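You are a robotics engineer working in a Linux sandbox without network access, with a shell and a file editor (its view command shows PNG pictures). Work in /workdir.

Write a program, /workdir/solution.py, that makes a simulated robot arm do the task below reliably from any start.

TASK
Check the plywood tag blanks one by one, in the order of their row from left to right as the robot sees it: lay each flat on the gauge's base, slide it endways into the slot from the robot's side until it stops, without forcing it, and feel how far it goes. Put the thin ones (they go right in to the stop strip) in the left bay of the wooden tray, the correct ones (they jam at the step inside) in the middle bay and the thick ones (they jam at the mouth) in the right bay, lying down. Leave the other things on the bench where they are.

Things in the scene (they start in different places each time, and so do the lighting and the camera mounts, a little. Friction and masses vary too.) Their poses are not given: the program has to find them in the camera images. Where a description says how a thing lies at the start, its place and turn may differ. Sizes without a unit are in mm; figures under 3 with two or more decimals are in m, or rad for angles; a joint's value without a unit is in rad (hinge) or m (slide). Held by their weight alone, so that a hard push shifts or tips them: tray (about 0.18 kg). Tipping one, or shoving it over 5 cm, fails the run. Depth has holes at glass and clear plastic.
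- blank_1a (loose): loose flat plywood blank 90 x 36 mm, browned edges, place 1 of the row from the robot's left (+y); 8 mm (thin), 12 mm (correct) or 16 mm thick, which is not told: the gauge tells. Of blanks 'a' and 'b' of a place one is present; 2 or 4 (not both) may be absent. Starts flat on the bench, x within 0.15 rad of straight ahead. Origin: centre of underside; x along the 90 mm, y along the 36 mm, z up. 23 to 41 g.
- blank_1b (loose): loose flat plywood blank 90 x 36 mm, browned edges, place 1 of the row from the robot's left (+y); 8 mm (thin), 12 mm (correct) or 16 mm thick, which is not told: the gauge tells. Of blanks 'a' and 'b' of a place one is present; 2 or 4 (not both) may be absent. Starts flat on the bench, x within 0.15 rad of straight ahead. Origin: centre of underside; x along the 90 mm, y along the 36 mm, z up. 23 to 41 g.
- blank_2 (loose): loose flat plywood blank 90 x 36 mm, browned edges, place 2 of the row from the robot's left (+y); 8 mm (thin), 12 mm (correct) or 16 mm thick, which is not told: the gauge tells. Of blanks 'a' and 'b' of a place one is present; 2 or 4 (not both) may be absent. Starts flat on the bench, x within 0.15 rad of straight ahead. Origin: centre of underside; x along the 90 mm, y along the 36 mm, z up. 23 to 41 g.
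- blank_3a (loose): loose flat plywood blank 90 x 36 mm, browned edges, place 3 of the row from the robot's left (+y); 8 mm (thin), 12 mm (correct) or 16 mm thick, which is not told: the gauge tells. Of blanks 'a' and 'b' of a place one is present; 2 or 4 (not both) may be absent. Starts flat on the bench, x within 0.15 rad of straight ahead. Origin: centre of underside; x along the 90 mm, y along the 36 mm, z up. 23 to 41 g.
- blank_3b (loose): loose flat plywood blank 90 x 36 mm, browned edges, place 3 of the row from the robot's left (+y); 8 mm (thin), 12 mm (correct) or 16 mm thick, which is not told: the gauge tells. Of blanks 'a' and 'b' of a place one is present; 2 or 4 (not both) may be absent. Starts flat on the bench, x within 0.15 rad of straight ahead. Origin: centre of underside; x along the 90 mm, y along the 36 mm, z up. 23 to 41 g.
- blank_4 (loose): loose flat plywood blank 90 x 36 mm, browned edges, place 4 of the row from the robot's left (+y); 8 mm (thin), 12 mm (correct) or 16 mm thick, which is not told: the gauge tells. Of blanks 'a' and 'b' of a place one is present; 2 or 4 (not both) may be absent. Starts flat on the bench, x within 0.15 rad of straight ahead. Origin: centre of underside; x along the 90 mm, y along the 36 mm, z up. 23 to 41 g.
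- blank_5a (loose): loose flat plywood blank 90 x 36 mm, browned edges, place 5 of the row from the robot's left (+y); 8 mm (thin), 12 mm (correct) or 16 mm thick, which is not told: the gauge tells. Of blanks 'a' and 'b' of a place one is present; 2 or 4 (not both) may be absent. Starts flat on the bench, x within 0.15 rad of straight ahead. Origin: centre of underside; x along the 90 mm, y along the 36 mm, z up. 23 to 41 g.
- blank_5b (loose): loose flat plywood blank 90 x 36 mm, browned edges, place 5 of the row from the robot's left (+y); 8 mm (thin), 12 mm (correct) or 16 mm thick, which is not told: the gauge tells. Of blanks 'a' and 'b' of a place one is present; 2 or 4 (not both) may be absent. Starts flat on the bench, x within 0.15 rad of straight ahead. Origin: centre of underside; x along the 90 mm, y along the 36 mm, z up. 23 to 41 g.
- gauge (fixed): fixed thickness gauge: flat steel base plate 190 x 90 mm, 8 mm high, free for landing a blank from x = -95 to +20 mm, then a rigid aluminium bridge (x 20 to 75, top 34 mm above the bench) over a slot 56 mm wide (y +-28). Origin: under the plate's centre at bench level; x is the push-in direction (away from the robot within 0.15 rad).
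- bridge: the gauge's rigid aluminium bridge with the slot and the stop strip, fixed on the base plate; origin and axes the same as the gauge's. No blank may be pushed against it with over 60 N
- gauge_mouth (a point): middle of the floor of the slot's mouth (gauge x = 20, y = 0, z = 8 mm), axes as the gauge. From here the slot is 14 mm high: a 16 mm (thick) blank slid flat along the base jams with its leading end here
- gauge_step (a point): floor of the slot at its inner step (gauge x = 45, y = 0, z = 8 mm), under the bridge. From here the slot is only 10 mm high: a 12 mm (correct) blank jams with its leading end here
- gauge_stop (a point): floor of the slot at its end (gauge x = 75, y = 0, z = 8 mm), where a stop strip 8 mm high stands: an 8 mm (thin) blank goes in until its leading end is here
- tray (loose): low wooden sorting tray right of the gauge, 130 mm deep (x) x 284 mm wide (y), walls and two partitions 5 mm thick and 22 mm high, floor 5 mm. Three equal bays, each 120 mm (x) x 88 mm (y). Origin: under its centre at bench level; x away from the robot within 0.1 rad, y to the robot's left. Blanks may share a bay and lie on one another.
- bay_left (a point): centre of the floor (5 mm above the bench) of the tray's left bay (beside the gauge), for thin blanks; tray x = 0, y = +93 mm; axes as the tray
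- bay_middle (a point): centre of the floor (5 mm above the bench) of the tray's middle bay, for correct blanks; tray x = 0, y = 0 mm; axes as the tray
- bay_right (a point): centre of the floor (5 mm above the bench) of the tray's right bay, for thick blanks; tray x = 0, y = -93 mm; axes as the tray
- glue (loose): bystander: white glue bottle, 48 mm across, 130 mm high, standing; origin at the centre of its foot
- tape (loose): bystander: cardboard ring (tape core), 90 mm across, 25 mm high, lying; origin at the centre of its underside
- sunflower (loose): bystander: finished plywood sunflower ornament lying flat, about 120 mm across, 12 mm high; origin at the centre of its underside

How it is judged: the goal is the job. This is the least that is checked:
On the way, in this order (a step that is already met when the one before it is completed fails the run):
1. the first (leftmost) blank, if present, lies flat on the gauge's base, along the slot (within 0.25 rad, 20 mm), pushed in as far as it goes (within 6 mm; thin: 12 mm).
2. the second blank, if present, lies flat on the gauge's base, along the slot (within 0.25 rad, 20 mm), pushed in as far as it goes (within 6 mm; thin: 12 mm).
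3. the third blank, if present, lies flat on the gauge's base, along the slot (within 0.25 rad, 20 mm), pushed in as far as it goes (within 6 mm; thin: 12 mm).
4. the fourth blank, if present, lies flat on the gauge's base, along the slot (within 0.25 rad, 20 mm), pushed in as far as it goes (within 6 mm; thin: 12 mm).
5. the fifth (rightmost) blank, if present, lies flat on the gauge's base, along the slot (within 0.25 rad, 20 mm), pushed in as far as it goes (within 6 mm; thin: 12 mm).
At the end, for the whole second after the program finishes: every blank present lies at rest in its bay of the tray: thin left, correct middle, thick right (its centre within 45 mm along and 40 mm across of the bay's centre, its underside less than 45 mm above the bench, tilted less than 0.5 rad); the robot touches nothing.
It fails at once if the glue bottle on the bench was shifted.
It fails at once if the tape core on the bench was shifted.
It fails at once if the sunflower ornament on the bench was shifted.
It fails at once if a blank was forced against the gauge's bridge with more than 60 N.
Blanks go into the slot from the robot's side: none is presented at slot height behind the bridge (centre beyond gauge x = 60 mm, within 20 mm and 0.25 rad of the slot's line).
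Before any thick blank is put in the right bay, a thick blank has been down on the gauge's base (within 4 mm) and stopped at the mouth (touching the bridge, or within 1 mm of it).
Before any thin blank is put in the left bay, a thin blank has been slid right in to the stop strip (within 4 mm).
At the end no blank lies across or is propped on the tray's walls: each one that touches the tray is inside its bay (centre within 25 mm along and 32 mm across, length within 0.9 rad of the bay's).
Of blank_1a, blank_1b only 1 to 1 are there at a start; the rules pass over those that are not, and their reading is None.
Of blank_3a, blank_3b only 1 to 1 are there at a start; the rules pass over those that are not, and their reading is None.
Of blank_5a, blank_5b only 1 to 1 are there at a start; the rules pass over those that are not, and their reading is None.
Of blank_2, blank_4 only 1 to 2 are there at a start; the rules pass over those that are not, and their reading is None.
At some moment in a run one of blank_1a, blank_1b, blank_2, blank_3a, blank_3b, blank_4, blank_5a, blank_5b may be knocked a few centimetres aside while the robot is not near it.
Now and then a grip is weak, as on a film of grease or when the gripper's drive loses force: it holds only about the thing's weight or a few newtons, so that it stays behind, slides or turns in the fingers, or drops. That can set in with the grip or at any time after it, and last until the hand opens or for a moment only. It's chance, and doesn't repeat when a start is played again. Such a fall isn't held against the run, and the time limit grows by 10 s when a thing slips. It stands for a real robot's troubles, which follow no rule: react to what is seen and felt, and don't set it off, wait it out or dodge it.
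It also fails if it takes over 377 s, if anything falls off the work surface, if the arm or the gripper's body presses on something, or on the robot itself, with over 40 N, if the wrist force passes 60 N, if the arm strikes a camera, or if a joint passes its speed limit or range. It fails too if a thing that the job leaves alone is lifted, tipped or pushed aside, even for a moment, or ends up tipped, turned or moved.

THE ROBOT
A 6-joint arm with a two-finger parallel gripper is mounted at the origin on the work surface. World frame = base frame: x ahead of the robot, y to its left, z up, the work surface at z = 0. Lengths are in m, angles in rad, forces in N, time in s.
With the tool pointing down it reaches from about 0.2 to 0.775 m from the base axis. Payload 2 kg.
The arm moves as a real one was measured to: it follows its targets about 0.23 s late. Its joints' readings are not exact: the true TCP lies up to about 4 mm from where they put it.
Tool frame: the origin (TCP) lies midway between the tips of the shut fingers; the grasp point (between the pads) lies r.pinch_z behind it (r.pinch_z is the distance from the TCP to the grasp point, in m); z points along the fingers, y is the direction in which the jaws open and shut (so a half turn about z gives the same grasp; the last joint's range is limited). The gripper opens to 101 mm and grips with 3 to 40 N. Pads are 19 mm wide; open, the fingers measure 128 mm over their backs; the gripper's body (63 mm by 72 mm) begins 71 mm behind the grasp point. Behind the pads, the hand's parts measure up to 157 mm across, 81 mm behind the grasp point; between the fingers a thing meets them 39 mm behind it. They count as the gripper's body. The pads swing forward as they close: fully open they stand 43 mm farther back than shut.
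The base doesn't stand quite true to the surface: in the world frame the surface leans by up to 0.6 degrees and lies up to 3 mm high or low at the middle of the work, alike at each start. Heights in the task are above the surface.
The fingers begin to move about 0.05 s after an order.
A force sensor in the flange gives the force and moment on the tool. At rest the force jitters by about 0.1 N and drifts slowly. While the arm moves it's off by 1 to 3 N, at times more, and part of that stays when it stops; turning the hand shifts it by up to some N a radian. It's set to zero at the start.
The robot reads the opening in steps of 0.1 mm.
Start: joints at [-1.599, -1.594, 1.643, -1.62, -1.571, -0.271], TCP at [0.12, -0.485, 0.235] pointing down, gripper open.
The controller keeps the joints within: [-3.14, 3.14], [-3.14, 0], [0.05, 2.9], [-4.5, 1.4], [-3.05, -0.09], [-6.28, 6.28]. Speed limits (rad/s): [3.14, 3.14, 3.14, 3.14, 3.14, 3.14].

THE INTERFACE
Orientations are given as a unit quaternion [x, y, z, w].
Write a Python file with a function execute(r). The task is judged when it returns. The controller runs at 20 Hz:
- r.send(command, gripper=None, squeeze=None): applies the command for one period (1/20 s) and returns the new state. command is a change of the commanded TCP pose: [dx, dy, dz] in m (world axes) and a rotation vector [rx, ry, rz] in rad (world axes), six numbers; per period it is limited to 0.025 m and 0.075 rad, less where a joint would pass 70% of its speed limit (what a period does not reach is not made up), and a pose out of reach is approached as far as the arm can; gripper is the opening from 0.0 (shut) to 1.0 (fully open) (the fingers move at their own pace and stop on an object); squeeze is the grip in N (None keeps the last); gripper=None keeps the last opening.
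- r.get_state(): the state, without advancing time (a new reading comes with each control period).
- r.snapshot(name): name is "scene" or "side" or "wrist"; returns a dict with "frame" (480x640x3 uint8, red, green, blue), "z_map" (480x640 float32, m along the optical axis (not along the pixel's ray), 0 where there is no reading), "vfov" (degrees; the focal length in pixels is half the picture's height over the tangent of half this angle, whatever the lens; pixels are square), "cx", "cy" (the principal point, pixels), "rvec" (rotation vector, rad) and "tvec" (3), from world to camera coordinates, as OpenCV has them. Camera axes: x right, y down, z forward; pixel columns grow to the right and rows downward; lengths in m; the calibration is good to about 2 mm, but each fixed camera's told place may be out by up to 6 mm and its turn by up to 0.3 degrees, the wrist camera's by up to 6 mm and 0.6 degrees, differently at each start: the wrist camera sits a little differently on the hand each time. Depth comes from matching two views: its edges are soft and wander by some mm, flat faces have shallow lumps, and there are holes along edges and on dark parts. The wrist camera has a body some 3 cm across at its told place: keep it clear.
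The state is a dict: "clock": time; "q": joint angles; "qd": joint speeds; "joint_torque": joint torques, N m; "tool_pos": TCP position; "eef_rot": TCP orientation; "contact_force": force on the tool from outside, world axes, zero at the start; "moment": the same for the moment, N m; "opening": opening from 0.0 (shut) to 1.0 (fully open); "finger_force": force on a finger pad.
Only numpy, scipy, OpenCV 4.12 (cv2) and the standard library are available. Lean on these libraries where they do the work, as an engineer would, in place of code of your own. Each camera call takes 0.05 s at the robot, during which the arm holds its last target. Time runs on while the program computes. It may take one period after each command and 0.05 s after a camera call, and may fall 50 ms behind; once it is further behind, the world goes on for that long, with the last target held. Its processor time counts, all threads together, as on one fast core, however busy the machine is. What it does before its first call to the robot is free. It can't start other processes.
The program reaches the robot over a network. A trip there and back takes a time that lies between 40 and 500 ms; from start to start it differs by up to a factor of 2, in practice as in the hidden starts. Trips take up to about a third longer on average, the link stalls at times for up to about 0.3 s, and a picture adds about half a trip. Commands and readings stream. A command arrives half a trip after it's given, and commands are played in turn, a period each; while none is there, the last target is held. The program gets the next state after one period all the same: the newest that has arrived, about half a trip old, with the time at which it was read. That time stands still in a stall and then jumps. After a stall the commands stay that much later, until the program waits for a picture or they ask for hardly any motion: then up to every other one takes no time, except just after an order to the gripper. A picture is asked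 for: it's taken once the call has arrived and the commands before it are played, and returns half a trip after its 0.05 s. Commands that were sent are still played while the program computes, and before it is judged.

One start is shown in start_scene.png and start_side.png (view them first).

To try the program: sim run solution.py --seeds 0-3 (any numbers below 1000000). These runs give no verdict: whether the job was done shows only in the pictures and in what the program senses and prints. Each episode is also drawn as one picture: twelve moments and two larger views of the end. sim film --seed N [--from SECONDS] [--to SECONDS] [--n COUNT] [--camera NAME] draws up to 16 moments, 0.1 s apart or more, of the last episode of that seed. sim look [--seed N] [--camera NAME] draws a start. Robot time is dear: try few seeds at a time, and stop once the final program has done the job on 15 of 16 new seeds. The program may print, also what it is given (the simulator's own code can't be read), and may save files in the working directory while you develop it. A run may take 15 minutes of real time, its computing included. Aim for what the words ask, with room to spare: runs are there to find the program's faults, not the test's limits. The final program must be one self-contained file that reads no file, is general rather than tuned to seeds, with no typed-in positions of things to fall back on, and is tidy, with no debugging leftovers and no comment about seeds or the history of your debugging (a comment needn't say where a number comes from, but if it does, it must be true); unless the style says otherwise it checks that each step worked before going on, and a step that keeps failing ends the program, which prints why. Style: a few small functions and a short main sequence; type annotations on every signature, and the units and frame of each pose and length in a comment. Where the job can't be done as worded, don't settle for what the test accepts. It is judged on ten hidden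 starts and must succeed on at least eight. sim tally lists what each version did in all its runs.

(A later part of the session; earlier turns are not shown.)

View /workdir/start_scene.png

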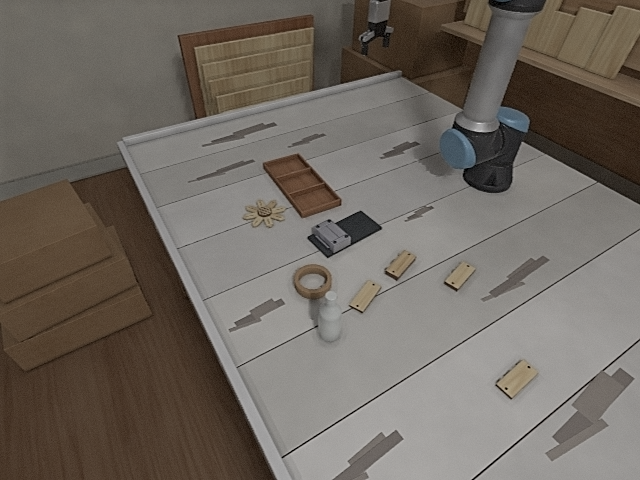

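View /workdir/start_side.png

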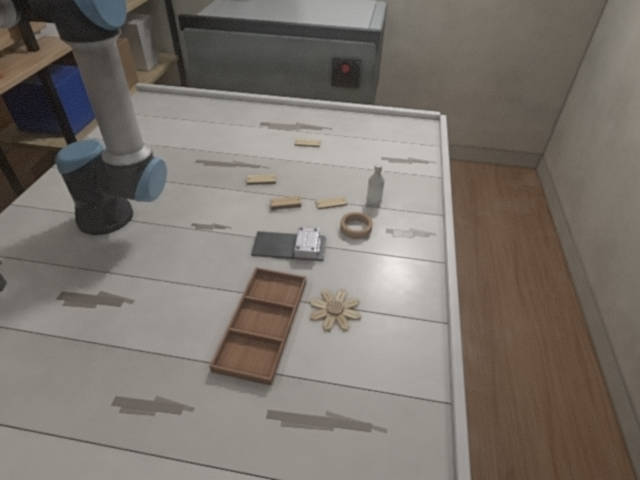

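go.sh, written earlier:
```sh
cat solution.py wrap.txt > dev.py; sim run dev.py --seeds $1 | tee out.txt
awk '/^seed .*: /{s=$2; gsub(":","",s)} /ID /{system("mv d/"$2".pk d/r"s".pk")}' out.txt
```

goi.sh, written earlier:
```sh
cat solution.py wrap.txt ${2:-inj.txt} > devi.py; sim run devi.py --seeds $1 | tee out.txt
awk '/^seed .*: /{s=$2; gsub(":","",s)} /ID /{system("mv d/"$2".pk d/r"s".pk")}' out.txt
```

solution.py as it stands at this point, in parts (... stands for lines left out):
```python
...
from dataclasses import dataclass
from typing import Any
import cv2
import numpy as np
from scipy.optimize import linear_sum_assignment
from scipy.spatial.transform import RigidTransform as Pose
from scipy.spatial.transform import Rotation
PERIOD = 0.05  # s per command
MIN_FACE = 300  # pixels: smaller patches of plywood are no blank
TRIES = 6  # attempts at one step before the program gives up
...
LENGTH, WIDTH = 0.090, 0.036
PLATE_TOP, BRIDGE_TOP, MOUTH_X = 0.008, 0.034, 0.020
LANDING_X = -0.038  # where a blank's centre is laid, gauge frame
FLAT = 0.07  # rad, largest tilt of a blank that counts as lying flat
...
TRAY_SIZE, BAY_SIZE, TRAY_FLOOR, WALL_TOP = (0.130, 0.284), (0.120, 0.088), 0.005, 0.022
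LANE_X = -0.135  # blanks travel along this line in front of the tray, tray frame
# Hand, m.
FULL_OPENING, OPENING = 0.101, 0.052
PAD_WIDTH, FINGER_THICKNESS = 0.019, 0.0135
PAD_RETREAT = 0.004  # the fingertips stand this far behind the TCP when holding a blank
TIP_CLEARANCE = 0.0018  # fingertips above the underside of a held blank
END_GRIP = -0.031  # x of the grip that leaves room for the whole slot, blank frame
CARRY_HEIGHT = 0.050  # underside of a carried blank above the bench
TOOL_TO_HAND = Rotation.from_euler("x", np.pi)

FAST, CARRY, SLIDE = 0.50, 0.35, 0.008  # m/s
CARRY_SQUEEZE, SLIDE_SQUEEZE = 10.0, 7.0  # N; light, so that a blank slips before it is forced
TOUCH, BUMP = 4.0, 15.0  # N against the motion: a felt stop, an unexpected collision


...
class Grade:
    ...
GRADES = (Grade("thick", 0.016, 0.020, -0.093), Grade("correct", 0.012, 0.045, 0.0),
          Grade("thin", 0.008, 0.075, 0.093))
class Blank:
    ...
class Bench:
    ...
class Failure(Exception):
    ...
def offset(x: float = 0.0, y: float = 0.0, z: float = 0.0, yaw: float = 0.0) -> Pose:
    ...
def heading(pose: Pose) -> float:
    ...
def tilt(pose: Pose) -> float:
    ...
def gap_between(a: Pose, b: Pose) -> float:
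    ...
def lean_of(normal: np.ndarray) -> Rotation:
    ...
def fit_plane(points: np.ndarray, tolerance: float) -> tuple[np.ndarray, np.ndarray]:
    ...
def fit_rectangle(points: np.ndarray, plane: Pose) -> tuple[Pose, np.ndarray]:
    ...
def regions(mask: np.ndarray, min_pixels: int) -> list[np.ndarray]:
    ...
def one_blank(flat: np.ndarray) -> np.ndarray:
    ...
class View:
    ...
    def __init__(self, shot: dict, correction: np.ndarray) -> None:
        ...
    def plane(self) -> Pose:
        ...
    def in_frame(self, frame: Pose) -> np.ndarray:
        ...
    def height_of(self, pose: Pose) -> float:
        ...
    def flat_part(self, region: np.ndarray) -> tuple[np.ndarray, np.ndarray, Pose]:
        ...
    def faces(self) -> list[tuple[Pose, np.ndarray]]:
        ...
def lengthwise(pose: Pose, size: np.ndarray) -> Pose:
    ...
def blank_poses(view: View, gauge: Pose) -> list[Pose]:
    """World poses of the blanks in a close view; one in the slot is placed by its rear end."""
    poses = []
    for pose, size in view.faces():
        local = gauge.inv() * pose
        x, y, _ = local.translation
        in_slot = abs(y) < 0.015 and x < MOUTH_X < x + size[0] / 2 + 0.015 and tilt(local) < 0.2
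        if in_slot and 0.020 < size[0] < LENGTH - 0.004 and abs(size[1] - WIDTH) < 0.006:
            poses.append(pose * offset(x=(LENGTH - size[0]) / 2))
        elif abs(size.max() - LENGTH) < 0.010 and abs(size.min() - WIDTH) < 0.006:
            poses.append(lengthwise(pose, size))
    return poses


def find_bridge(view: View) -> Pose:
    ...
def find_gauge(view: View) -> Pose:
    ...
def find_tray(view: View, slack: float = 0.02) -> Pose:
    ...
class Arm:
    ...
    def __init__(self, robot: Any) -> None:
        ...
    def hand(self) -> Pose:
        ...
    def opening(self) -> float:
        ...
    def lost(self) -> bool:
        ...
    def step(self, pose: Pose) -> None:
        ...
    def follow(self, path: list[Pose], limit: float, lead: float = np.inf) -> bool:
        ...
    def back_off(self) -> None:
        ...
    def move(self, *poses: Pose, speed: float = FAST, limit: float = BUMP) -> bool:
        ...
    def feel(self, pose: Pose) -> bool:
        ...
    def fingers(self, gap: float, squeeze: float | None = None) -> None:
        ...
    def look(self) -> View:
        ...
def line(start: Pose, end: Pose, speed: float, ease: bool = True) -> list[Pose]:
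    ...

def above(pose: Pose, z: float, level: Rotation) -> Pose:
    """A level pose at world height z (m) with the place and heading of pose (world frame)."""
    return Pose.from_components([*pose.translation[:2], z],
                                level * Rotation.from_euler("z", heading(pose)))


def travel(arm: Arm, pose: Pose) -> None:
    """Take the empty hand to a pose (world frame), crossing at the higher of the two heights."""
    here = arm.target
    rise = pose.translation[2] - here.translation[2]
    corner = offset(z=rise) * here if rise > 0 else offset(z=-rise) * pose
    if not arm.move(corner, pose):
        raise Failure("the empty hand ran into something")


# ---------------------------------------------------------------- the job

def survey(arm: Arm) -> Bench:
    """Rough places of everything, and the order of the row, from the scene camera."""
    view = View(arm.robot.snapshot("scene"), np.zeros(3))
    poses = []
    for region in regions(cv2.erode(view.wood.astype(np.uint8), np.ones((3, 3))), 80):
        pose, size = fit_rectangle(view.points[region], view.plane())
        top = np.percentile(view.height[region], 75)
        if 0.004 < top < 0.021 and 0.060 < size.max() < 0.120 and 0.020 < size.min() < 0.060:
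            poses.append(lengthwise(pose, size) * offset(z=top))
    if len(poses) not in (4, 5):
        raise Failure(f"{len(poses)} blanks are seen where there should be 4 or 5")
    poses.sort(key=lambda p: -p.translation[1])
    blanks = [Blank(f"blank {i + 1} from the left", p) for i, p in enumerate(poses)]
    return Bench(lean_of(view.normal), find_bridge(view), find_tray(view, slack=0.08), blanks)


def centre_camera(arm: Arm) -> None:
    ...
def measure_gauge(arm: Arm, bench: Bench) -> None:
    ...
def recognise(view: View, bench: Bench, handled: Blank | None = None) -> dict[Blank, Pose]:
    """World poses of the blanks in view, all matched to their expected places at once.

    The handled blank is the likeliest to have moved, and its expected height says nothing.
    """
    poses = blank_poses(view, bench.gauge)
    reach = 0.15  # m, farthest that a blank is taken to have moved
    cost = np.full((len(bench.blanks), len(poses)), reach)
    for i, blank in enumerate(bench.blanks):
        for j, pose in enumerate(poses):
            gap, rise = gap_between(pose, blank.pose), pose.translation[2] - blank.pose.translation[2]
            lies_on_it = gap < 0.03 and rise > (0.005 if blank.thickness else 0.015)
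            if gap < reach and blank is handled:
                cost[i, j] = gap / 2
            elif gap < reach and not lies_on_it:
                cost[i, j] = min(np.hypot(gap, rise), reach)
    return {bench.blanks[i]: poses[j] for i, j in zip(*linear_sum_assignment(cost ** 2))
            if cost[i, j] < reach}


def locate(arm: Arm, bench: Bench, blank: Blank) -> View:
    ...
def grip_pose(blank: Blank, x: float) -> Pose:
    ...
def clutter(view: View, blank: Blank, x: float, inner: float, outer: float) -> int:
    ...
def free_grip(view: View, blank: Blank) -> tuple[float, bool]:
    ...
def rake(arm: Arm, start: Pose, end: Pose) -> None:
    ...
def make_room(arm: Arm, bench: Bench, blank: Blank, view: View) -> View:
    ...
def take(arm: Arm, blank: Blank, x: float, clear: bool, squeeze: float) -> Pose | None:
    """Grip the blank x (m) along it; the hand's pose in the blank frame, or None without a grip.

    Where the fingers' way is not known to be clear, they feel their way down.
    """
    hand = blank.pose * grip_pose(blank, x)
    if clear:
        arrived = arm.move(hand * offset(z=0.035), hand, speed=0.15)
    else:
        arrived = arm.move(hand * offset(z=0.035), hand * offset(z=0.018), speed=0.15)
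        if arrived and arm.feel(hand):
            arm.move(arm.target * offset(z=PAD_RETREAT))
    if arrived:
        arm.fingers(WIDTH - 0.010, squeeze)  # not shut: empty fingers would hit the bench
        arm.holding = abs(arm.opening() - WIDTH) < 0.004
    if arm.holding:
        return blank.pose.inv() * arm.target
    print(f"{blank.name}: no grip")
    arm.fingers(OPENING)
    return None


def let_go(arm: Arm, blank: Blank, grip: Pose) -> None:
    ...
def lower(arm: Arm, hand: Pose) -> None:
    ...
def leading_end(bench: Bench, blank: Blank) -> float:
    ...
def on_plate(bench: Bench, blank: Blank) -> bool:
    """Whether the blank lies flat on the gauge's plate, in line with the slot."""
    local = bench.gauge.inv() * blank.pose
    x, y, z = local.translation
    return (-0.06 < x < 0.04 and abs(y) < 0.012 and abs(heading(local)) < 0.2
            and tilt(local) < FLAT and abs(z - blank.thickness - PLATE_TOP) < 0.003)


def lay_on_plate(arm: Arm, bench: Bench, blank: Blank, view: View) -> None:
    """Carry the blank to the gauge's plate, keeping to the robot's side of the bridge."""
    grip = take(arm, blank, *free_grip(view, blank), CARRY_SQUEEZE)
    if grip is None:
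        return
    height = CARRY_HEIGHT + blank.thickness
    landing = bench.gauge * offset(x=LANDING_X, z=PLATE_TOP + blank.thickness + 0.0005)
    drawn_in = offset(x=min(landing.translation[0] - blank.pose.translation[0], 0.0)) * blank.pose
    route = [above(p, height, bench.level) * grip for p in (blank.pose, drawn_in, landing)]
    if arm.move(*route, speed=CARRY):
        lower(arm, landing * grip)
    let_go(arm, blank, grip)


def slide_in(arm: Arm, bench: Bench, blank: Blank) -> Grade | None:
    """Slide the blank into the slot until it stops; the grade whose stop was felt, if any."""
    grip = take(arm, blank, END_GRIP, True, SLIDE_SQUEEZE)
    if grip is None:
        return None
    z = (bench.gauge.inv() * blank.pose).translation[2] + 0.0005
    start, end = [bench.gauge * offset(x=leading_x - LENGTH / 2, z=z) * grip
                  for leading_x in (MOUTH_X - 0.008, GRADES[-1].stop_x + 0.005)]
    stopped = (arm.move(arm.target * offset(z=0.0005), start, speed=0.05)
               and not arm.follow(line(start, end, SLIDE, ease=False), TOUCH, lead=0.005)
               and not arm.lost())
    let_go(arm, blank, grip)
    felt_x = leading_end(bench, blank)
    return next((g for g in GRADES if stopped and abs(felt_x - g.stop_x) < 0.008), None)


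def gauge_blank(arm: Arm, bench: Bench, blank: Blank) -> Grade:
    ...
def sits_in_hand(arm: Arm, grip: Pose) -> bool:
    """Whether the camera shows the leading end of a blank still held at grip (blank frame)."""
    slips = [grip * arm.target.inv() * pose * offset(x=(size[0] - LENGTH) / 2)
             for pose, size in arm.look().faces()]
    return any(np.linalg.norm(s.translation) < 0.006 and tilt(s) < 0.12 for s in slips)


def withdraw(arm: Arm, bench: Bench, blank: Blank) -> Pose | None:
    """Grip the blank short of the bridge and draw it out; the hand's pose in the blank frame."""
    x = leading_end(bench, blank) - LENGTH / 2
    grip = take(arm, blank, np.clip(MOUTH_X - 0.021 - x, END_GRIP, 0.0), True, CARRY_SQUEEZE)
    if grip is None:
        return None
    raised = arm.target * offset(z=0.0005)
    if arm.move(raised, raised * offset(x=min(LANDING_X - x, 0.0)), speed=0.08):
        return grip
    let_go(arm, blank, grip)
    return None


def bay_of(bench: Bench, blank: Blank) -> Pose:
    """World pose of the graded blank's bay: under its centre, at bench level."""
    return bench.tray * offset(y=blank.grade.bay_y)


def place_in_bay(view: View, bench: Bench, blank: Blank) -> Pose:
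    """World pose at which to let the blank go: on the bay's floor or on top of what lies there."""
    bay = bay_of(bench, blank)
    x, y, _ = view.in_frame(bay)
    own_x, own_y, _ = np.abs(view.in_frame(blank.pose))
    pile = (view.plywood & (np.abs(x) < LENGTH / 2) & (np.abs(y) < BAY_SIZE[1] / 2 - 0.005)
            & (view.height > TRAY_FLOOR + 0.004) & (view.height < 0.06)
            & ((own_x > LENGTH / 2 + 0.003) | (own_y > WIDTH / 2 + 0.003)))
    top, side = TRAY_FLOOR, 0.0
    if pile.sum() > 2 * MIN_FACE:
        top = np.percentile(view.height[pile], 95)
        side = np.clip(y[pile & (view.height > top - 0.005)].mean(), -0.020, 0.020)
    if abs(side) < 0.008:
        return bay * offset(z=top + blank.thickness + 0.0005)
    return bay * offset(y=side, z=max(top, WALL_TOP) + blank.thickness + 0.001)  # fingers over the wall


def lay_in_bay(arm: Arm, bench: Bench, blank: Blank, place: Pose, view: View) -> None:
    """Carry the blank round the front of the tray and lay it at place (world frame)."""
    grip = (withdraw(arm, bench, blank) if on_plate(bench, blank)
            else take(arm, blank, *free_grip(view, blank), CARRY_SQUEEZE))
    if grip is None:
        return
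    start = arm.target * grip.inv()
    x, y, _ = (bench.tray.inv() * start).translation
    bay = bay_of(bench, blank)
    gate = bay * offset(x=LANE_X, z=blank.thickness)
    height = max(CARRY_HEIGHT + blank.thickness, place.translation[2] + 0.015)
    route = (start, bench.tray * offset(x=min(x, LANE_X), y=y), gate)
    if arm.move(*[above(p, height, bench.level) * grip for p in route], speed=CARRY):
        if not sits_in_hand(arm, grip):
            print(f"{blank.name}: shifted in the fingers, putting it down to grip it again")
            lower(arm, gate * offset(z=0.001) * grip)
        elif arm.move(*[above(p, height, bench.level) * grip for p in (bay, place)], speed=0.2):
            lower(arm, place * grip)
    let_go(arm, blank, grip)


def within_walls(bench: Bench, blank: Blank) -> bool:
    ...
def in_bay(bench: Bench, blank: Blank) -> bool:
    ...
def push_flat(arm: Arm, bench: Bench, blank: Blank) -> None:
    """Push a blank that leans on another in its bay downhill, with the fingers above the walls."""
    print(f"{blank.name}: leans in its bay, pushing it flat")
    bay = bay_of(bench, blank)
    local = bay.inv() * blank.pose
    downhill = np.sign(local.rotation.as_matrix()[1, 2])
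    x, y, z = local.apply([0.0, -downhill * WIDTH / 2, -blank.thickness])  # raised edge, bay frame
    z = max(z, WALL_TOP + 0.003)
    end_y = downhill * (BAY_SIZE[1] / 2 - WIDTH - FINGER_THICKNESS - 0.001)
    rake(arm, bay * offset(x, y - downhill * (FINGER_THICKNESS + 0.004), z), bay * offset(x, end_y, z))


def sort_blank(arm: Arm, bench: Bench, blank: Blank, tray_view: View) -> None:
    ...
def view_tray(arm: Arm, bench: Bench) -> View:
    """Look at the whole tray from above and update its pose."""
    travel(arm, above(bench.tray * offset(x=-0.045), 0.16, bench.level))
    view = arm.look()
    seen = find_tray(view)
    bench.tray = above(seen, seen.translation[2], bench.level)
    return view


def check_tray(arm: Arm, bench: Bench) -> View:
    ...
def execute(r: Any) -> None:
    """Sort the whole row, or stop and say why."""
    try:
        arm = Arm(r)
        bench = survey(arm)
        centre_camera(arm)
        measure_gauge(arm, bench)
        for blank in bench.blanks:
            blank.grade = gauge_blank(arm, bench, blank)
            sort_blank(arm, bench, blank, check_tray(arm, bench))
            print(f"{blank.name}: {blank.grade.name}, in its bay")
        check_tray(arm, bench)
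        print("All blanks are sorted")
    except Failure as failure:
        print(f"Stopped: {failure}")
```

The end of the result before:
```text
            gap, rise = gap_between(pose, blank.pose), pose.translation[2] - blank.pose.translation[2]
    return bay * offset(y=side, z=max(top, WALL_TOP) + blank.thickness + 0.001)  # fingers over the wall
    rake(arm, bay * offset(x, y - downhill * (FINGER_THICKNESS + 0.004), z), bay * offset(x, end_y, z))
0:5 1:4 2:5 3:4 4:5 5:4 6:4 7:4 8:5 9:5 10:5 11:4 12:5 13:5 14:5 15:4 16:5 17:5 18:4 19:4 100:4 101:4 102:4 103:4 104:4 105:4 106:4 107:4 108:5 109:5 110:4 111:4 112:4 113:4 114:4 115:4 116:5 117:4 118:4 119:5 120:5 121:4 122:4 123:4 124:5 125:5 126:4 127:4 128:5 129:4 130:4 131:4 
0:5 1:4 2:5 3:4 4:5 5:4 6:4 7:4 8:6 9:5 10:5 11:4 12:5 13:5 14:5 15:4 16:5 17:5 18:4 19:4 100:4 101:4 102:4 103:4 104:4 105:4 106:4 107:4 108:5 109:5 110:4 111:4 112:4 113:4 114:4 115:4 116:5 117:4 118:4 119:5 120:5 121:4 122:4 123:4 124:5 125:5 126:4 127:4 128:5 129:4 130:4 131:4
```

```bash
cd /workdir; python3 - <<'E'
s=open('solution.py').read()
def sub(a,b):
    global s
    assert a in s,a
    s=s.replace(a,b)
sub("            gap, rise = gap_between(pose, blank.pose), pose.translation[2] - blank.pose.translation[2]","            gap = gap_between(pose, blank.pose)\n            rise = pose.translation[2] - blank.pose.translation[2]")
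sub("    return bay * offset(y=side, z=max(top, WALL_TOP) + blank.thickness + 0.001)  # fingers over the wall","    # Off centre there is no room for a finger beside the blank: it stays above the wall.\n    return bay * offset(y=side, z=max(top, WALL_TOP) + blank.thickness + 0.001)")
sub("    rake(arm, bay * offset(x, y - downhill * (FINGER_THICKNESS + 0.004), z), bay * offset(x, end_y, z))","    rake(arm, bay * offset(x, start_y, z), bay * offset(x, end_y, z))")
sub("    end_y = downhill","    start_y = y - downhill * (FINGER_THICKNESS + 0.004)\n    end_y = downhill")
open('solution.py','w').write(s)
E
(bash goi.sh 103-104 inj2.txt; bash go.sh 107) | grep -v -e ' ID ' -e felt -e 'stops at' | sed 's/ from the left//'
```

```text
seed 103: ran (193.74 s, 4.38 s of it while the program computed)
  peaks (forces smoothed over 0.04 s; joint_speed as a share of its limit): {'wrist_N': 16.35, 'joint_speed': 0.41}
  printed:
    44.7   place [ 0.   0.  13.5]
    44.7 INJECT side
    60.7   bay [-0.2 23.7 13.1] tilt 0.00
    60.7 blank 1: thin, in its bay
    82.9   place [ 0.   0.  21.5]
    82.9 INJECT side
    99.0   bay [-1.1 26.3 20.7] tilt 0.00
    99.0 blank 2: thick, in its bay
    103.1   moved blank 3 [ 16. -36.   2.] dyaw -0.02 tilt 0.01 G [-25.  91.   8.] T [  0. 338.   8.]
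    129.3   place [-0.  20.  30.9]
    145.2   bay [-0.  20.5 21. ] tilt 0.00
    145.2 blank 3: thin, in its bay
    166.4   place [ 0.  20.  39.2]
    166.4 INJECT lean
    182.3   moved blank 4 [ -0.  -7. -11.] dyaw 0.01 tilt 0.56 G [ -61. -348.   28.] T [  -1. -102.   28.]
    182.3 blank 4: leans in its bay, pushing it flat
    189.6   moved blank 4 [ 0. -5. -8.] dyaw -0.01 tilt 0.01 G [ -61. -353.   20.] T [  -1. -108.   21.]
    189.6   bay [ -0.7 -14.8  20.6] tilt 0.00
    189.6 blank 4: thick, in its bay
    192.2 All blanks are sorted
seed 104: ran (181.42 s, 4.51 s of it while the program computed)
  peaks (forces smoothed over 0.04 s; joint_speed as a share of its limit): {'wrist_N': 19.85, 'joint_speed': 0.37}
  printed:
    40.1   place [-0.  -0.  17.4]
    40.1 INJECT side
    55.9   bay [-0.  25.  16.5] tilt 0.00
    55.9 blank 1: correct, in its bay
    77.2   place [-0.   0.  21.4]
    77.2 INJECT side
    92.8   bay [-0.2 26.1 20.1] tilt 0.00
    92.8 blank 2: thick, in its bay
    116.9   place [ 0. 20. 35.]
    116.9 INJECT lean
    132.0   moved blank 3 [  0.  -7. -12.] dyaw 0.01 tilt 0.39 G [ -69. -266.   23.] T [ 0. -9. 23.]
    132.0 blank 3: leans in its bay, pushing it flat
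    138.9   moved blank 3 [-0. -5. -6.] dyaw -0.01 tilt 0.01 G [ -68. -271.   16.] T [  0. -13.  16.]
    138.9   bay [  0.  -13.5  16.3] tilt 0.00
    138.9 blank 3: correct, in its bay
    162.8   place [ 0.   0.  30.6]
    178.2   bay [ 0.  -0.7 28.4] tilt 0.00
    178.2 blank 4: correct, in its bay
    179.8 All blanks are sorted
seed 103 drawn, picture: /workdir/pics/film_101_103.png
seed 104 drawn, picture: /workdir/pics/film_101_104.png
2 run
seed 107: ran (177.43 s, 3.52 s of it while the program computed)
  peaks (forces smoothed over 0.04 s; joint_speed as a share of its limit): {'wrist_N': 19.16, 'joint_speed': 0.45}
  printed:
    53.8   bay [ 0.1  0.3 17. ] tilt 0.00
    53.8 blank 1: correct, in its bay
    58.0   moved blank 2 [21. 37.  0.] dyaw 0.00 tilt 0.01 G [102. 366.  13.] T [216. 610.  14.]
    95.6   bay [ 0.1  0.5 29. ] tilt 0.00
    95.6 blank 2: correct, in its bay
    138.8   bay [ 0.2  0.6 13.4] tilt 0.00
    138.8 blank 3: thin, in its bay
    173.7   bay [-0.4  0.4 20.4] tilt 0.00
    173.7 blank 4: thick, in its bay
    175.9 All blanks are sorted
seed 107 drawn, picture: /workdir/pics/film_102_107.png
1 run
```

```bash
cd /workdir; python3 - <<'E'
s=open('solution.py').read()
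def rep(a,b,new):
    global s
    i=s.index(a);j=s.index(b,i) if b else len(s);s=s[:i]+new+s[j:]
def sub(a,b):
    global s
    assert a in s,a
    s=s.replace(a,b)
sub("in_slot = abs(y) < 0.015 and","in_slot = abs(y) < 0.04 and")
rep("def withdraw","def bay_of","")
sub("def lay_on_plate",'''def pick(arm: Arm, bench: Bench, blank: Blank, view: View) -> Pose | None:
    """Grip the blank and draw it out if it is at the slot; the hand's pose in the blank frame."""
    x, y, z = (bench.gauge.inv() * blank.pose).translation
    if on_plate(bench, blank) and abs(y) < 0.004:  # as near its centre as the bridge allows
        grip = take(arm, blank, np.clip(MOUTH_X - 0.021 - x, END_GRIP, 0.0), True, CARRY_SQUEEZE)
    else:
        grip = take(arm, blank, *free_grip(view, blank), CARRY_SQUEEZE)
    if grip is not None and LANDING_X < x < 0.04 and abs(y) < 0.04 and z < BRIDGE_TOP:
        raised = arm.target * offset(z=0.0005)
        if not arm.move(raised, raised * offset(x=LANDING_X - x), speed=0.08):
            let_go(arm, blank, grip)
            return None
    return grip


def lay_on_plate''')
sub('''    grip = take(arm, blank, *free_grip(view, blank), CARRY_SQUEEZE)
    if grip is None:
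        return
    height''','''    grip = pick(arm, bench, blank, view)
    if grip is None:
        return
    start = arm.target * grip.inv()
    height''')
sub("blank.pose.translation[0], 0.0)) * blank.pose","start.translation[0], 0.0)) * start")
sub("for p in (blank.pose, drawn_in, landing)","for p in (start, drawn_in, landing)")
rep("    grip = (withdraw(","    if grip is None","    grip = pick(arm, bench, blank, view)\n")
sub("arm.move(hand * offset(z=0.035), hand * offset(z=0.018), speed=0.15)","arm.move(hand * offset(z=0.035), hand * offset(z=0.022), speed=0.15)")
rep("def travel","    if not arm.move(corner",'''def travel(arm: Arm, pose: Pose) -> None:
    """Take the empty hand up, across and down to a pose (world frame)."""
    ends = (arm.target, pose)
    z = max(p.translation[2] for p in ends)
    if gap_between(*ends) > 0.12:
        z = max(z, TRAVEL_HEIGHT)
    corners = [offset(z=z - p.translation[2]) * p for p in ends]
''')
sub("arm.move(corner, pose)","arm.move(*corners, pose)")
sub("TOOL_TO_HAND =","TRAVEL_HEIGHT = 0.16  # TCP on long ways with an empty hand: above the glue bottle\nTOOL_TO_HAND =")
sub("offset(x=-0.045), 0.16,","offset(x=-0.045), TRAVEL_HEIGHT,")
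sub('''        for blank in bench.blanks:
            blank.grade = gauge_blank(arm, bench, blank)
            sort_blank(arm, bench, blank, check_tray(arm, bench))
''','''        tray_view = view_tray(arm, bench)
        for blank in bench.blanks:
            blank.grade = gauge_blank(arm, bench, blank)
            if any(b.sorted and b.grade is blank.grade for b in bench.blanks):
                tray_view = check_tray(arm, bench)  # the pile it goes on may have shifted
            sort_blank(arm, bench, blank, tray_view)
''')
open('solution.py','w').write(s)
E
cat > inj3.txt <<'E'
_gb=gauge_blank
def gauge_blank(arm,bench,blank):
    g=_gb(arm,bench,blank); grip=take(arm,blank,END_GRIP,True,10.)
    if grip is not None:
        yaw,dy,dx={'thin':(.12,-.002,-.003),'correct':(-.45,-.004,-.008),'thick':(.5,-.012,-.012)}[g.name]
        p=blank.pose*offset(x=.045+dx,y=dy,z=.0005,yaw=yaw)*offset(x=-.045)
        arm.move(arm.target*offset(x=dx,z=.0005),p*grip,speed=.03); p0=blank.pose; let_go(arm,blank,grip); blank.pose=p0; print('INJECT skew')
    return g
E
awk 'length>100' solution.py; bash goi.sh 105 inj3.txt | grep -v -e ' ID ' -e felt -e 'stops at' | sed 's/ from the left//'
```

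```text
seed 105: ran (235.47 s, 4.35 s of it while the program computed)
  peaks (forces smoothed over 0.04 s; joint_speed as a share of its limit): {'wrist_N': 23.61, 'joint_speed': 0.45}
  printed:
    49.3 INJECT skew
    51.7   moved blank 1 [-4. 15. -0.] dyaw -0.45 tilt 0.01 G [-4. 15. 19.] T [ 84. 280.  19.]
    51.8   grip (-0.015, False)
    77.2   bay [-0.2  0.3 16.2] tilt 0.00
    77.2 blank 1: correct, in its bay
    83.2   moved blank 2 [-42.  25.  -6.] dyaw 0.01 tilt 0.01 G [129. 375.  14.] T [225. 637.  14.]
    106.7 INJECT skew
    111.0   moved blank 2 [ -7. -34.   0.] dyaw 0.49 tilt 0.01 G [-32. -33.  24.] T [ 55. 233.  23.]
    111.0   grip (0.015, True)
    124.5   bay [ 0.1 -0.1 20.1] tilt 0.00
    124.5 blank 2: thick, in its bay
    156.4 INJECT skew
    158.3   moved blank 3 [-3. -6.  0.] dyaw 0.14 tilt 0.01 G [27. -7. 16.] T [115. 258.  15.]
    158.3   grip (-0.031, False)
    183.8   bay [-0.2  0.  12.4] tilt 0.00
    183.8 blank 3: thin, in its bay
    210.3 INJECT skew
    218.3   moved blank 4 [ -6. -34.  -0.] dyaw 0.50 tilt 0.01 G [-31. -34.  24.] T [ 56. 232.  23.]
    218.3   grip (0.015, True)
    231.5   bay [-0.2 -0.  36. ] tilt 0.00
    231.5 blank 4: thick, in its bay
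    233.9 All blanks are sorted
    HIGH [(14.3, 26), (14.4, 24)]
seed 105 drawn, picture: /workdir/pics/film_103_105.png
1 run
```

```bash
cd /workdir; sed -n '1,/^def travel/p' solution.py; wc -l solution.py
```

```bash
cd /workdir; sim run solution.py --seeds 200-207 | tee f1.txt | sed 's/ from the left//' | grep -v 'stops at'
```

```text
"""Gauge the plywood blanks by feel, left to right, and sort them into the tray.

Units are m, rad, N and s. A Pose takes a thing's own frame to the world frame unless a
comment says otherwise. The hand frame sits at the TCP with z up the fingers, y along the
jaws and x towards the wrist camera. A blank's frame sits at the centre of its top face.
"""
from dataclasses import dataclass
from typing import Any

import cv2
import numpy as np
from scipy.optimize import linear_sum_assignment
from scipy.spatial.transform import RigidTransform as Pose
from scipy.spatial.transform import Rotation

PERIOD = 0.05  # s per command
MIN_FACE = 300  # pixels: smaller patches of plywood are no blank
TRIES = 6  # attempts at one step before the program gives up

# Blank and gauge, m. Gauge frame: under the plate's centre, x into the slot.
LENGTH, WIDTH = 0.090, 0.036
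PLATE_TOP, BRIDGE_TOP, MOUTH_X = 0.008, 0.034, 0.020
LANDING_X = -0.038  # where a blank's centre is laid, gauge frame
FLAT = 0.07  # rad, largest tilt of a blank that counts as lying flat
# Tray, m. Tray frame: under its centre, y to the left.
TRAY_SIZE, BAY_SIZE, TRAY_FLOOR, WALL_TOP = (0.130, 0.284), (0.120, 0.088), 0.005, 0.022
LANE_X = -0.135  # blanks travel along this line in front of the tray, tray frame

# Hand, m.
FULL_OPENING, OPENING = 0.101, 0.052
PAD_WIDTH, FINGER_THICKNESS = 0.019, 0.0135
PAD_RETREAT = 0.004  # the fingertips stand this far behind the TCP when holding a blank
TIP_CLEARANCE = 0.0018  # fingertips above the underside of a held blank
END_GRIP = -0.031  # x of the grip that leaves room for the whole slot, blank frame
CARRY_HEIGHT = 0.050  # underside of a carried blank above the bench
TRAVEL_HEIGHT = 0.16  # TCP on long ways with an empty hand: above the glue bottle
TOOL_TO_HAND = Rotation.from_euler("x", np.pi)

FAST, CARRY, SLIDE = 0.50, 0.35, 0.008  # m/s
CARRY_SQUEEZE, SLIDE_SQUEEZE = 10.0, 7.0  # N; light, so that a blank slips before it is forced
TOUCH, BUMP = 4.0, 15.0  # N against the motion: a felt stop, an unexpected collision


@dataclass(frozen=True)
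class Grade:
    name: str
    thickness: float  # m
    stop_x: float  # where the leading end stops, m, gauge frame
    bay_y: float  # centre of its bay, m, tray frame


GRADES = (Grade("thick", 0.016, 0.020, -0.093), Grade("correct", 0.012, 0.045, 0.0),
          Grade("thin", 0.008, 0.075, 0.093))


@dataclass(eq=False)
class Blank:
    name: str
    pose: Pose  # last seen or expected, world frame
    thickness: float = 0.0  # m, as seen; sets the grip height, the gauge decides the grade
    grade: Grade | None = None
    sorted: bool = False


@dataclass
class Bench:
    level: Rotation  # lean of the bench, world frame
    gauge: Pose  # world frame
    tray: Pose  # world frame
    blanks: list[Blank]  # in the order of the row


class Failure(Exception):
    """A step keeps failing; the program ends."""


def offset(x: float = 0.0, y: float = 0.0, z: float = 0.0, yaw: float = 0.0) -> Pose:
    """A shift (m) and a turn about z (rad) in the frame of the pose it is multiplied onto."""
    return Pose.from_components([x, y, z], Rotation.from_euler("z", yaw))


def heading(pose: Pose) -> float:
    """Direction of the pose's x axis in its parent's xy plane, rad."""
    x_axis = pose.rotation.as_matrix()[:, 0]
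    return float(np.arctan2(x_axis[1], x_axis[0]))


def tilt(pose: Pose) -> float:
    """Angle between the pose's z axis and its parent's, rad."""
    return float(np.arccos(min(pose.rotation.as_matrix()[2, 2], 1.0)))


def gap_between(a: Pose, b: Pose) -> float:
    """Horizontal distance between two poses (world frame), m."""
    return float(np.linalg.norm((a.translation - b.translation)[:2]))


def lean_of(normal: np.ndarray) -> Rotation:
    """The smallest turn that takes world z to the normal."""
    return Rotation.align_vectors([normal], [[0.0, 0.0, 1.0]])[0]


# ---------------------------------------------------------------- seeing

def fit_plane(points: np.ndarray, tolerance: float) -> tuple[np.ndarray, np.ndarray]:
    """A point and the upward normal of the plane that most points (m) lie within tolerance of."""
    rng = np.random.default_rng(0)
    points = points[rng.permutation(len(points))[:2000]].astype(float)
    a, b, c = points[rng.integers(len(points), size=(3, 60))]
    normals = np.cross(b - a, c - a)
    normals /= np.linalg.norm(normals, axis=1, keepdims=True) + 1e-15
    support = np.abs(points @ normals.T - (a * normals).sum(1)) < tolerance
    near = support[:, np.argmax(support.sum(0) * normals.any(1))]
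    for _ in range(3):
        centre = points[near].mean(0)
        normal = np.linalg.eigh(np.cov(points[near].T))[1][:, 0]
        near = np.abs((points - centre) @ normal) < tolerance
    return centre, normal * np.sign(normal[2])


def fit_rectangle(points: np.ndarray, plane: Pose) -> tuple[Pose, np.ndarray]:
    """Pose and (x, y) size, m, of the box round world points in a plane; x is roughly ahead."""
    flat = plane.inv().apply(points)[:, :2].astype(np.float32)
    centre, size, degrees = cv2.minAreaRect(flat)
    quarters = round(degrees / 90)
    pose = plane * offset(*centre, yaw=np.radians(degrees - 90 * quarters))
    return pose, np.roll(size, quarters)


def regions(mask: np.ndarray, min_pixels: int) -> list[np.ndarray]:
    """The connected parts of a mask, cleared of specks, largest first."""
    mask = cv2.morphologyEx(mask.astype(np.uint8), cv2.MORPH_OPEN, np.ones((3, 3)))
    _, labels, stats, _ = cv2.connectedComponentsWithStats(mask, connectivity=4)
    areas = stats[1:, cv2.CC_STAT_AREA]
    return [labels == i + 1 for i in np.argsort(-areas) if areas[i] >= min_pixels]


def one_blank(flat: np.ndarray) -> np.ndarray:
    """Which of the points (m, in a plane) of touching blanks belong to a single one.

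    That is the blank-sized box that is filled inside and has the emptiest border.
    """
    cell, side = 0.001, 301  # m, cells
    length, width = round(LENGTH / cell), round(WIDTH / cell)
    flat = (flat - flat.mean(0)) / cell
    best_score, best = 0.58, np.zeros(len(flat), bool)
    for angle in np.radians(np.arange(0, 180, 1.5)):
        turn = np.array([[np.cos(angle), -np.sin(angle)], [np.sin(angle), np.cos(angle)]])
        col, row = np.clip(np.rint(flat @ turn).astype(int) + side // 2, 0, side - 1).T
        grid = np.zeros((side, side), np.float32)
        grid[row, col] = 1
        grid = cv2.morphologyEx(grid, cv2.MORPH_CLOSE, np.ones((3, 3)))
        inner, snug, outer = [cv2.boxFilter(grid, -1, (length + pad, width + pad), normalize=False)
                              for pad in (-2, 2, 8)]
        filled = inner / ((length - 2) * (width - 2))
        border = (outer - snug) / ((length + 8) * (width + 8) - (length + 2) * (width + 2))
        _, score, _, (x, y) = cv2.minMaxLoc(1 - border - 4 * np.maximum(0.97 - filled, 0))
        if score > best_score:
            best_score = score
            best = (np.abs(col - x) <= length / 2 + 1) & (np.abs(row - y) <= width / 2 + 1)
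    return best


class View:
    """One picture as world points (m), heights above the bench (m) and colour classes."""

    def __init__(self, shot: dict, correction: np.ndarray) -> None:
        """correction: true minus told place of the camera, m, world frame."""
        to_world = Rotation.from_rotvec(np.ravel(shot["rvec"])).inv()
        depth = shot["z_map"]
        focal = depth.shape[0] / 2 / np.tan(np.radians(shot["vfov"]) / 2)
        row, col = np.indices(depth.shape)
        rays = np.dstack([(col - shot["cx"]) / focal, (row - shot["cy"]) / focal,
                          np.ones(depth.shape)])
        self.eye = correction - to_world.apply(np.ravel(shot["tvec"]))
        self.rays = rays @ to_world.as_matrix().T
        depth = np.where(depth > 0, depth, cv2.medianBlur(depth, 5))
        self.points = self.eye + self.rays * depth[..., None]
        x, y, z = np.moveaxis(self.points, 2, 0)
        self.valid = (depth > 0) & (x > 0.13) & (np.hypot(x, y) < 1.0) & (z > -0.02)

        colour = cv2.GaussianBlur(shot["frame"].astype(np.float32), (0, 0), 0.8) + 1
        low = self.valid & (z < 0.02)
        pale = low & (colour[..., 2] > 0.8 * np.percentile(colour[low, 2], 80))
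        self.origin, self.normal = fit_plane(self.points[pale], 0.002)
        self.height = (self.points - self.origin) @ self.normal
        red, green, blue = np.moveaxis(colour / np.median(colour[pale], axis=0), 2, 0)
        self.grey = self.valid & (blue > 0.87 * red)
        self.wood = self.valid & ~self.grey
        self.plywood = self.wood & (green > 0.82 * red) & (green > 0.24)

    def plane(self) -> Pose:
        """The bench's surface as this picture has it, world frame."""
        return Pose.from_components(self.origin, lean_of(self.normal))

    def in_frame(self, frame: Pose) -> np.ndarray:
        """The x, y and z (m) of every pixel in a frame whose world pose is given."""
        return np.moveaxis((self.points - frame.translation) @ frame.rotation.as_matrix(), 2, 0)

    def height_of(self, pose: Pose) -> float:
        """Height of a pose (world frame) above the bench, m."""
        return float((pose.translation - self.origin) @ self.normal)

    def flat_part(self, region: np.ndarray) -> tuple[np.ndarray, np.ndarray, Pose]:
        """Largest flat part of a region: its mask, its world points (m) and its plane's pose."""
        centre, normal = fit_plane(self.points[region], 0.0015)
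        parts = regions(region & (np.abs((self.points - centre) @ normal) < 0.0035), MIN_FACE)
        part = parts[0] if parts else region.copy()
        rays = self.rays[part]  # colour edges are sharp, depth edges are not
        points = self.eye + rays * ((centre - self.eye) @ normal / (rays @ normal))[:, None]
        return part, points, Pose.from_components(centre, lean_of(normal))

    def faces(self) -> list[tuple[Pose, np.ndarray]]:
        """World pose and (x, y) size, m, of every plywood face that looks upwards."""
        found = []
        todo = regions(self.plywood & (self.height > 0.002) & (self.height < 0.12), MIN_FACE)
        while todo:
            region = todo.pop()
            part, points, plane = self.flat_part(region)
            if tilt(plane) < 0.9:
                size = fit_rectangle(points, plane)[1]
                if size.max() > LENGTH + 0.006 or size.min() > WIDTH + 0.005:
                    single = one_blank(plane.inv().apply(points)[:, :2])
                    if single.sum() >= MIN_FACE:
                        part[part] = single
                found.append(fit_rectangle(*self.flat_part(part)[1:]))
            done = cv2.dilate(part.astype(np.uint8), np.ones((5, 5))) > 0
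            todo += regions(region & ~done, MIN_FACE)
        return found


def lengthwise(pose: Pose, size: np.ndarray) -> Pose:
    """A rectangle's pose (world frame) with x along its longer side, away from the robot."""
    return pose * offset(yaw=np.copysign(np.pi / 2, -heading(pose))) if size[1] > size[0] else pose


def blank_poses(view: View, gauge: Pose) -> list[Pose]:
    """World poses of the blanks in a close view; one in the slot is placed by its rear end."""
    poses = []
    for pose, size in view.faces():
        local = gauge.inv() * pose
        x, y, _ = local.translation
        in_slot = abs(y) < 0.04 and x < MOUTH_X < x + size[0] / 2 + 0.015 and tilt(local) < 0.2
        if in_slot and 0.020 < size[0] < LENGTH - 0.004 and abs(size[1] - WIDTH) < 0.006:
            poses.append(pose * offset(x=(LENGTH - size[0]) / 2))
        elif abs(size.max() - LENGTH) < 0.010 and abs(size.min() - WIDTH) < 0.006:
            poses.append(lengthwise(pose, size))
    return poses


def find_bridge(view: View) -> Pose:
    """Rough gauge pose, world frame, from the top of its bridge."""
    for region in regions(view.grey & (np.abs(view.height - BRIDGE_TOP) < 0.007), 150):
        pose, size = fit_rectangle(view.points[region], view.plane())
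        if np.abs(size - (0.055, 0.095)).max() < 0.025:
            return pose * offset(x=-MOUTH_X - 0.055 / 2)
    raise Failure("the gauge's bridge is not in the picture")


def find_gauge(view: View) -> Pose:
    """Gauge pose, world frame: its line from the base plate, its mouth from the bridge."""
    rough = find_bridge(view)
    x, y, _ = view.in_frame(rough)
    raised = view.grey & (np.abs(y) < 0.06) & (view.height > PLATE_TOP / 2)
    plates = regions(raised & (x > -0.11) & (x < 0.005) & (view.height < 0.012), 1000)
    if not plates:
        raise Failure("the gauge's base plate is not in the picture")
    plate, size = fit_rectangle(view.points[plates[0]], view.plane())
    if abs(size[1] - 0.090) > 0.010:
        raise Failure("the gauge's base plate is not seen whole")
    top = raised & (np.abs(x - MOUTH_X) < 0.02) & (np.abs(view.height - BRIDGE_TOP) < 0.008)
    return plate * offset(x=np.percentile(view.in_frame(plate)[0, top], 0.5) - MOUTH_X)


def find_tray(view: View, slack: float = 0.02) -> Pose:
    """Tray pose, world frame, from the rim of its walls, whose size may be off by slack (m)."""
    for region in regions(view.wood & (view.height > 0.002) & (view.height < 0.03), 1000):
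        rim = region & (view.height > 0.013)
        if rim.any():
            pose, size = fit_rectangle(view.points[rim], view.plane())
            if np.abs(size - TRAY_SIZE).max() < slack:
                return pose
    raise Failure("the tray is not in the picture")


# ---------------------------------------------------------------- moving

class Arm:
    """The robot, with its commanded hand pose and the wrist camera's calibration."""

    def __init__(self, robot: Any) -> None:
        self.robot = robot
        self.state = robot.get_state()
        self.target = self.hand()  # commanded, world frame
        self.camera_error = np.zeros(3)  # true minus told place, m, hand frame
        self.holding = False

    def hand(self) -> Pose:
        """The hand's pose as last read, world frame."""
        turn = Rotation.from_quat(self.state["eef_rot"]) * TOOL_TO_HAND
        return Pose.from_components(self.state["tool_pos"], turn)

    def opening(self) -> float:
        """Gap between the pads, m."""
        return self.state["opening"] * FULL_OPENING

    def lost(self) -> bool:
        """Whether the fingers have closed past the blank they should hold."""
        return self.holding and self.opening() < WIDTH - 0.006

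    def step(self, pose: Pose) -> None:
        """Command a hand pose (world frame) for one period."""
        turn = (pose.rotation * self.target.rotation.inv()).as_rotvec()
        self.state = self.robot.send(np.r_[pose.translation - self.target.translation, turn])
        self.target = pose

    def follow(self, path: list[Pose], limit: float, lead: float = np.inf) -> bool:
        """Play hand poses (world frame), at most lead (m) ahead of the arm, and let it catch up.

        If a force of limit (N) opposes the motion or the blank is lost, stay where that
        was felt and return False.
        """
        rest_force = self.state["contact_force"].copy()
        direction, felt, waited, i = np.zeros(3), 0, 0, 0
        while waited < 60:
            self.step(path[i])
            lag = path[i].translation - self.state["tool_pos"]
            distance = np.linalg.norm(lag)
            if distance > 0.0003:
                direction = lag / distance
            felt = felt + 1 if (rest_force - self.state["contact_force"]) @ direction > limit else 0
            if felt == 2 or self.lost():
                break
            turn = (path[i].rotation * self.hand().rotation.inv()).magnitude()
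            if i + 1 < len(path) and distance < lead:
                i, waited = i + 1, 0
            elif distance < 0.0007 and turn < 0.01:
                return True
            else:
                waited += 1
        self.back_off()
        return False

    def back_off(self) -> None:
        """Take the command, which runs ahead of the arm, back to the pose last read."""
        for pose in line(self.target, self.hand(), 0.4, ease=False) + [self.hand()] * 10:
            self.step(pose)

    def move(self, *poses: Pose, speed: float = FAST, limit: float = BUMP) -> bool:
        """Move through hand poses (world frame) in straight lines; speed in m/s, limit in N."""
        starts = (self.target,) + poses
        return self.follow([p for a, b in zip(starts, poses) for p in line(a, b, speed)], limit)

    def feel(self, pose: Pose) -> bool:
        """Creep to a hand pose (world frame), gently enough for rigid things; True on a touch."""
        return not self.follow(line(self.target, pose, 0.003, ease=False), TOUCH, lead=0.0008)

    def fingers(self, gap: float, squeeze: float | None = None) -> None:
        """Drive the fingers to a gap (m), or onto a blank with squeeze (N), and wait for them."""
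        self.holding = False
        before, readings = self.opening(), {}
        for _ in range(60):
            self.state = self.robot.send(np.zeros(6), gripper=gap / FULL_OPENING, squeeze=squeeze)
            readings[self.state["clock"]] = self.opening()
            recent = list(readings.values())[-4:]
            still = len(recent) == 4 and np.ptp(recent) < 0.0003
            if (still and abs(recent[0] - before) > 0.002) or abs(self.opening() - gap) < 0.001:
                return

    def look(self) -> View:
        """A picture from the wrist camera."""
        return View(self.robot.snapshot("wrist"), self.target.rotation.apply(self.camera_error))


def line(start: Pose, end: Pose, speed: float, ease: bool = True) -> list[Pose]:
    """One pose (world frame) per period from start to end at no more than speed (m/s)."""
    shift = end.translation - start.translation
    turn = (end.rotation * start.rotation.inv()).as_rotvec()
    distance = np.linalg.norm(shift)
    seconds = max(distance / speed, np.linalg.norm(turn) / 0.9)
    if ease:
        seconds = max(1.5 * seconds, np.sqrt(6 * distance / 1.5))  # at most 1.5 m/s^2
    share = np.linspace(0, 1, int(seconds / PERIOD) + 2)[1:]
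    if ease:
        share = share ** 2 * (3 - 2 * share)
    return [Pose.from_components(start.translation + s * shift,
                                 Rotation.from_rotvec(s * turn) * start.rotation) for s in share]


def above(pose: Pose, z: float, level: Rotation) -> Pose:
    """A level pose at world height z (m) with the place and heading of pose (world frame)."""
    return Pose.from_components([*pose.translation[:2], z],
                                level * Rotation.from_euler("z", heading(pose)))


def travel(arm: Arm, pose: Pose) -> None:
790 solution.py
```

```text
seed 200: ran (170.27 s, 3.34 s of it while the program computed)
  peaks (forces smoothed over 0.04 s; joint_speed as a share of its limit): {'wrist_N': 20.03, 'joint_speed': 0.36}
  printed:
    blank 1: correct, in its bay
    blank 2: correct, in its bay
    blank 3: thin, in its bay
    blank 4: correct, in its bay
    All blanks are sorted
seed 201: ran (213.97 s, 4.31 s of it while the program computed)
  peaks (forces smoothed over 0.04 s; joint_speed as a share of its limit): {'wrist_N': 17.04, 'joint_speed': 0.39}
  printed:
    blank 1: correct, in its bay
    blank 2: thick, in its bay
    blank 3: thin, in its bay
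    blank 4: thin, in its bay
    blank 5: thick, in its bay
    All blanks are sorted
seed 202: ran (164.85 s, 2.51 s of it while the program computed)
  peaks (forces smoothed over 0.04 s; joint_speed as a share of its limit): {'wrist_N': 21.84, 'joint_speed': 0.38}
  printed:
    blank 1: correct, in its bay
    blank 2: thick, in its bay
    blank 3: thin, in its bay
    blank 4: thick, in its bay
    All blanks are sorted
seed 203: ran (171.19 s, 3.34 s of it while the program computed)
  peaks (forces smoothed over 0.04 s; joint_speed as a share of its limit): {'wrist_N': 24.18, 'joint_speed': 0.39}
  printed:
    blank 1: correct, in its bay
    blank 2: thin, in its bay
    blank 3: thin, in its bay
    blank 4: thick, in its bay
    All blanks are sorted
seed 204: ran (170.37 s, 3.26 s of it while the program computed)
  peaks (forces smoothed over 0.04 s; joint_speed as a share of its limit): {'wrist_N': 19.66, 'joint_speed': 0.36}
  printed:
    blank 1: correct, in its bay
    blank 2: thick, in its bay
    blank 3: thin, in its bay
    blank 4: thick, in its bay
    All blanks are sorted
seed 205: ran (250.75 s, 3.27 s of it while the program computed)
  peaks (forces smoothed over 0.04 s; joint_speed as a share of its limit): {'wrist_N': 17.41, 'joint_speed': 0.39}
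  printed:
    blank 1: thin, in its bay
    blank 2: no clear stop, gauging it again
    blank 2: no clear stop, gauging it again
    blank 2: thick, in its bay
    blank 3: thin, in its bay
    blank 4: thin, in its bay
    blank 5: thick, in its bay
    All blanks are sorted
seed 206: ran (220.95 s, 5.83 s of it while the program computed)
  peaks (forces smoothed over 0.04 s; joint_speed as a share of its limit): {'wrist_N': 19.7, 'joint_speed': 0.44}
  printed:
    blank 1: correct, in its bay
    blank 2: thick, in its bay
    blank 3: correct, in its bay
    blank 4: slipped from the fingers
    blank 4: thin, in its bay
    blank 5: thick, in its bay
    All blanks are sorted
seed 207: ran (183.27 s, 3.02 s of it while the program computed)
  peaks (forces smoothed over 0.04 s; joint_speed as a share of its limit): {'wrist_N': 20.27, 'joint_speed': 0.34}
  printed:
    blank 1: thin, in its bay
    blank 2: slipped from the fingers
    blank 2: thick, in its bay
    blank 3: correct, in its bay
    blank 4: thick, in its bay
    All blanks are sorted
seed 200 drawn, picture: /workdir/pics/film_111_200.png
seed 201 drawn, picture: /workdir/pics/film_111_201.png
seed 202 drawn, picture: /workdir/pics/film_111_202.png
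seed 203 drawn, picture: /workdir/pics/film_111_203.png
seed 204 drawn, picture: /workdir/pics/film_111_204.png
seed 205 drawn, picture: /workdir/pics/film_111_205.png
seed 206 drawn, picture: /workdir/pics/film_111_206.png
seed 207 drawn, picture: /workdir/pics/film_111_207.png
8 run
```

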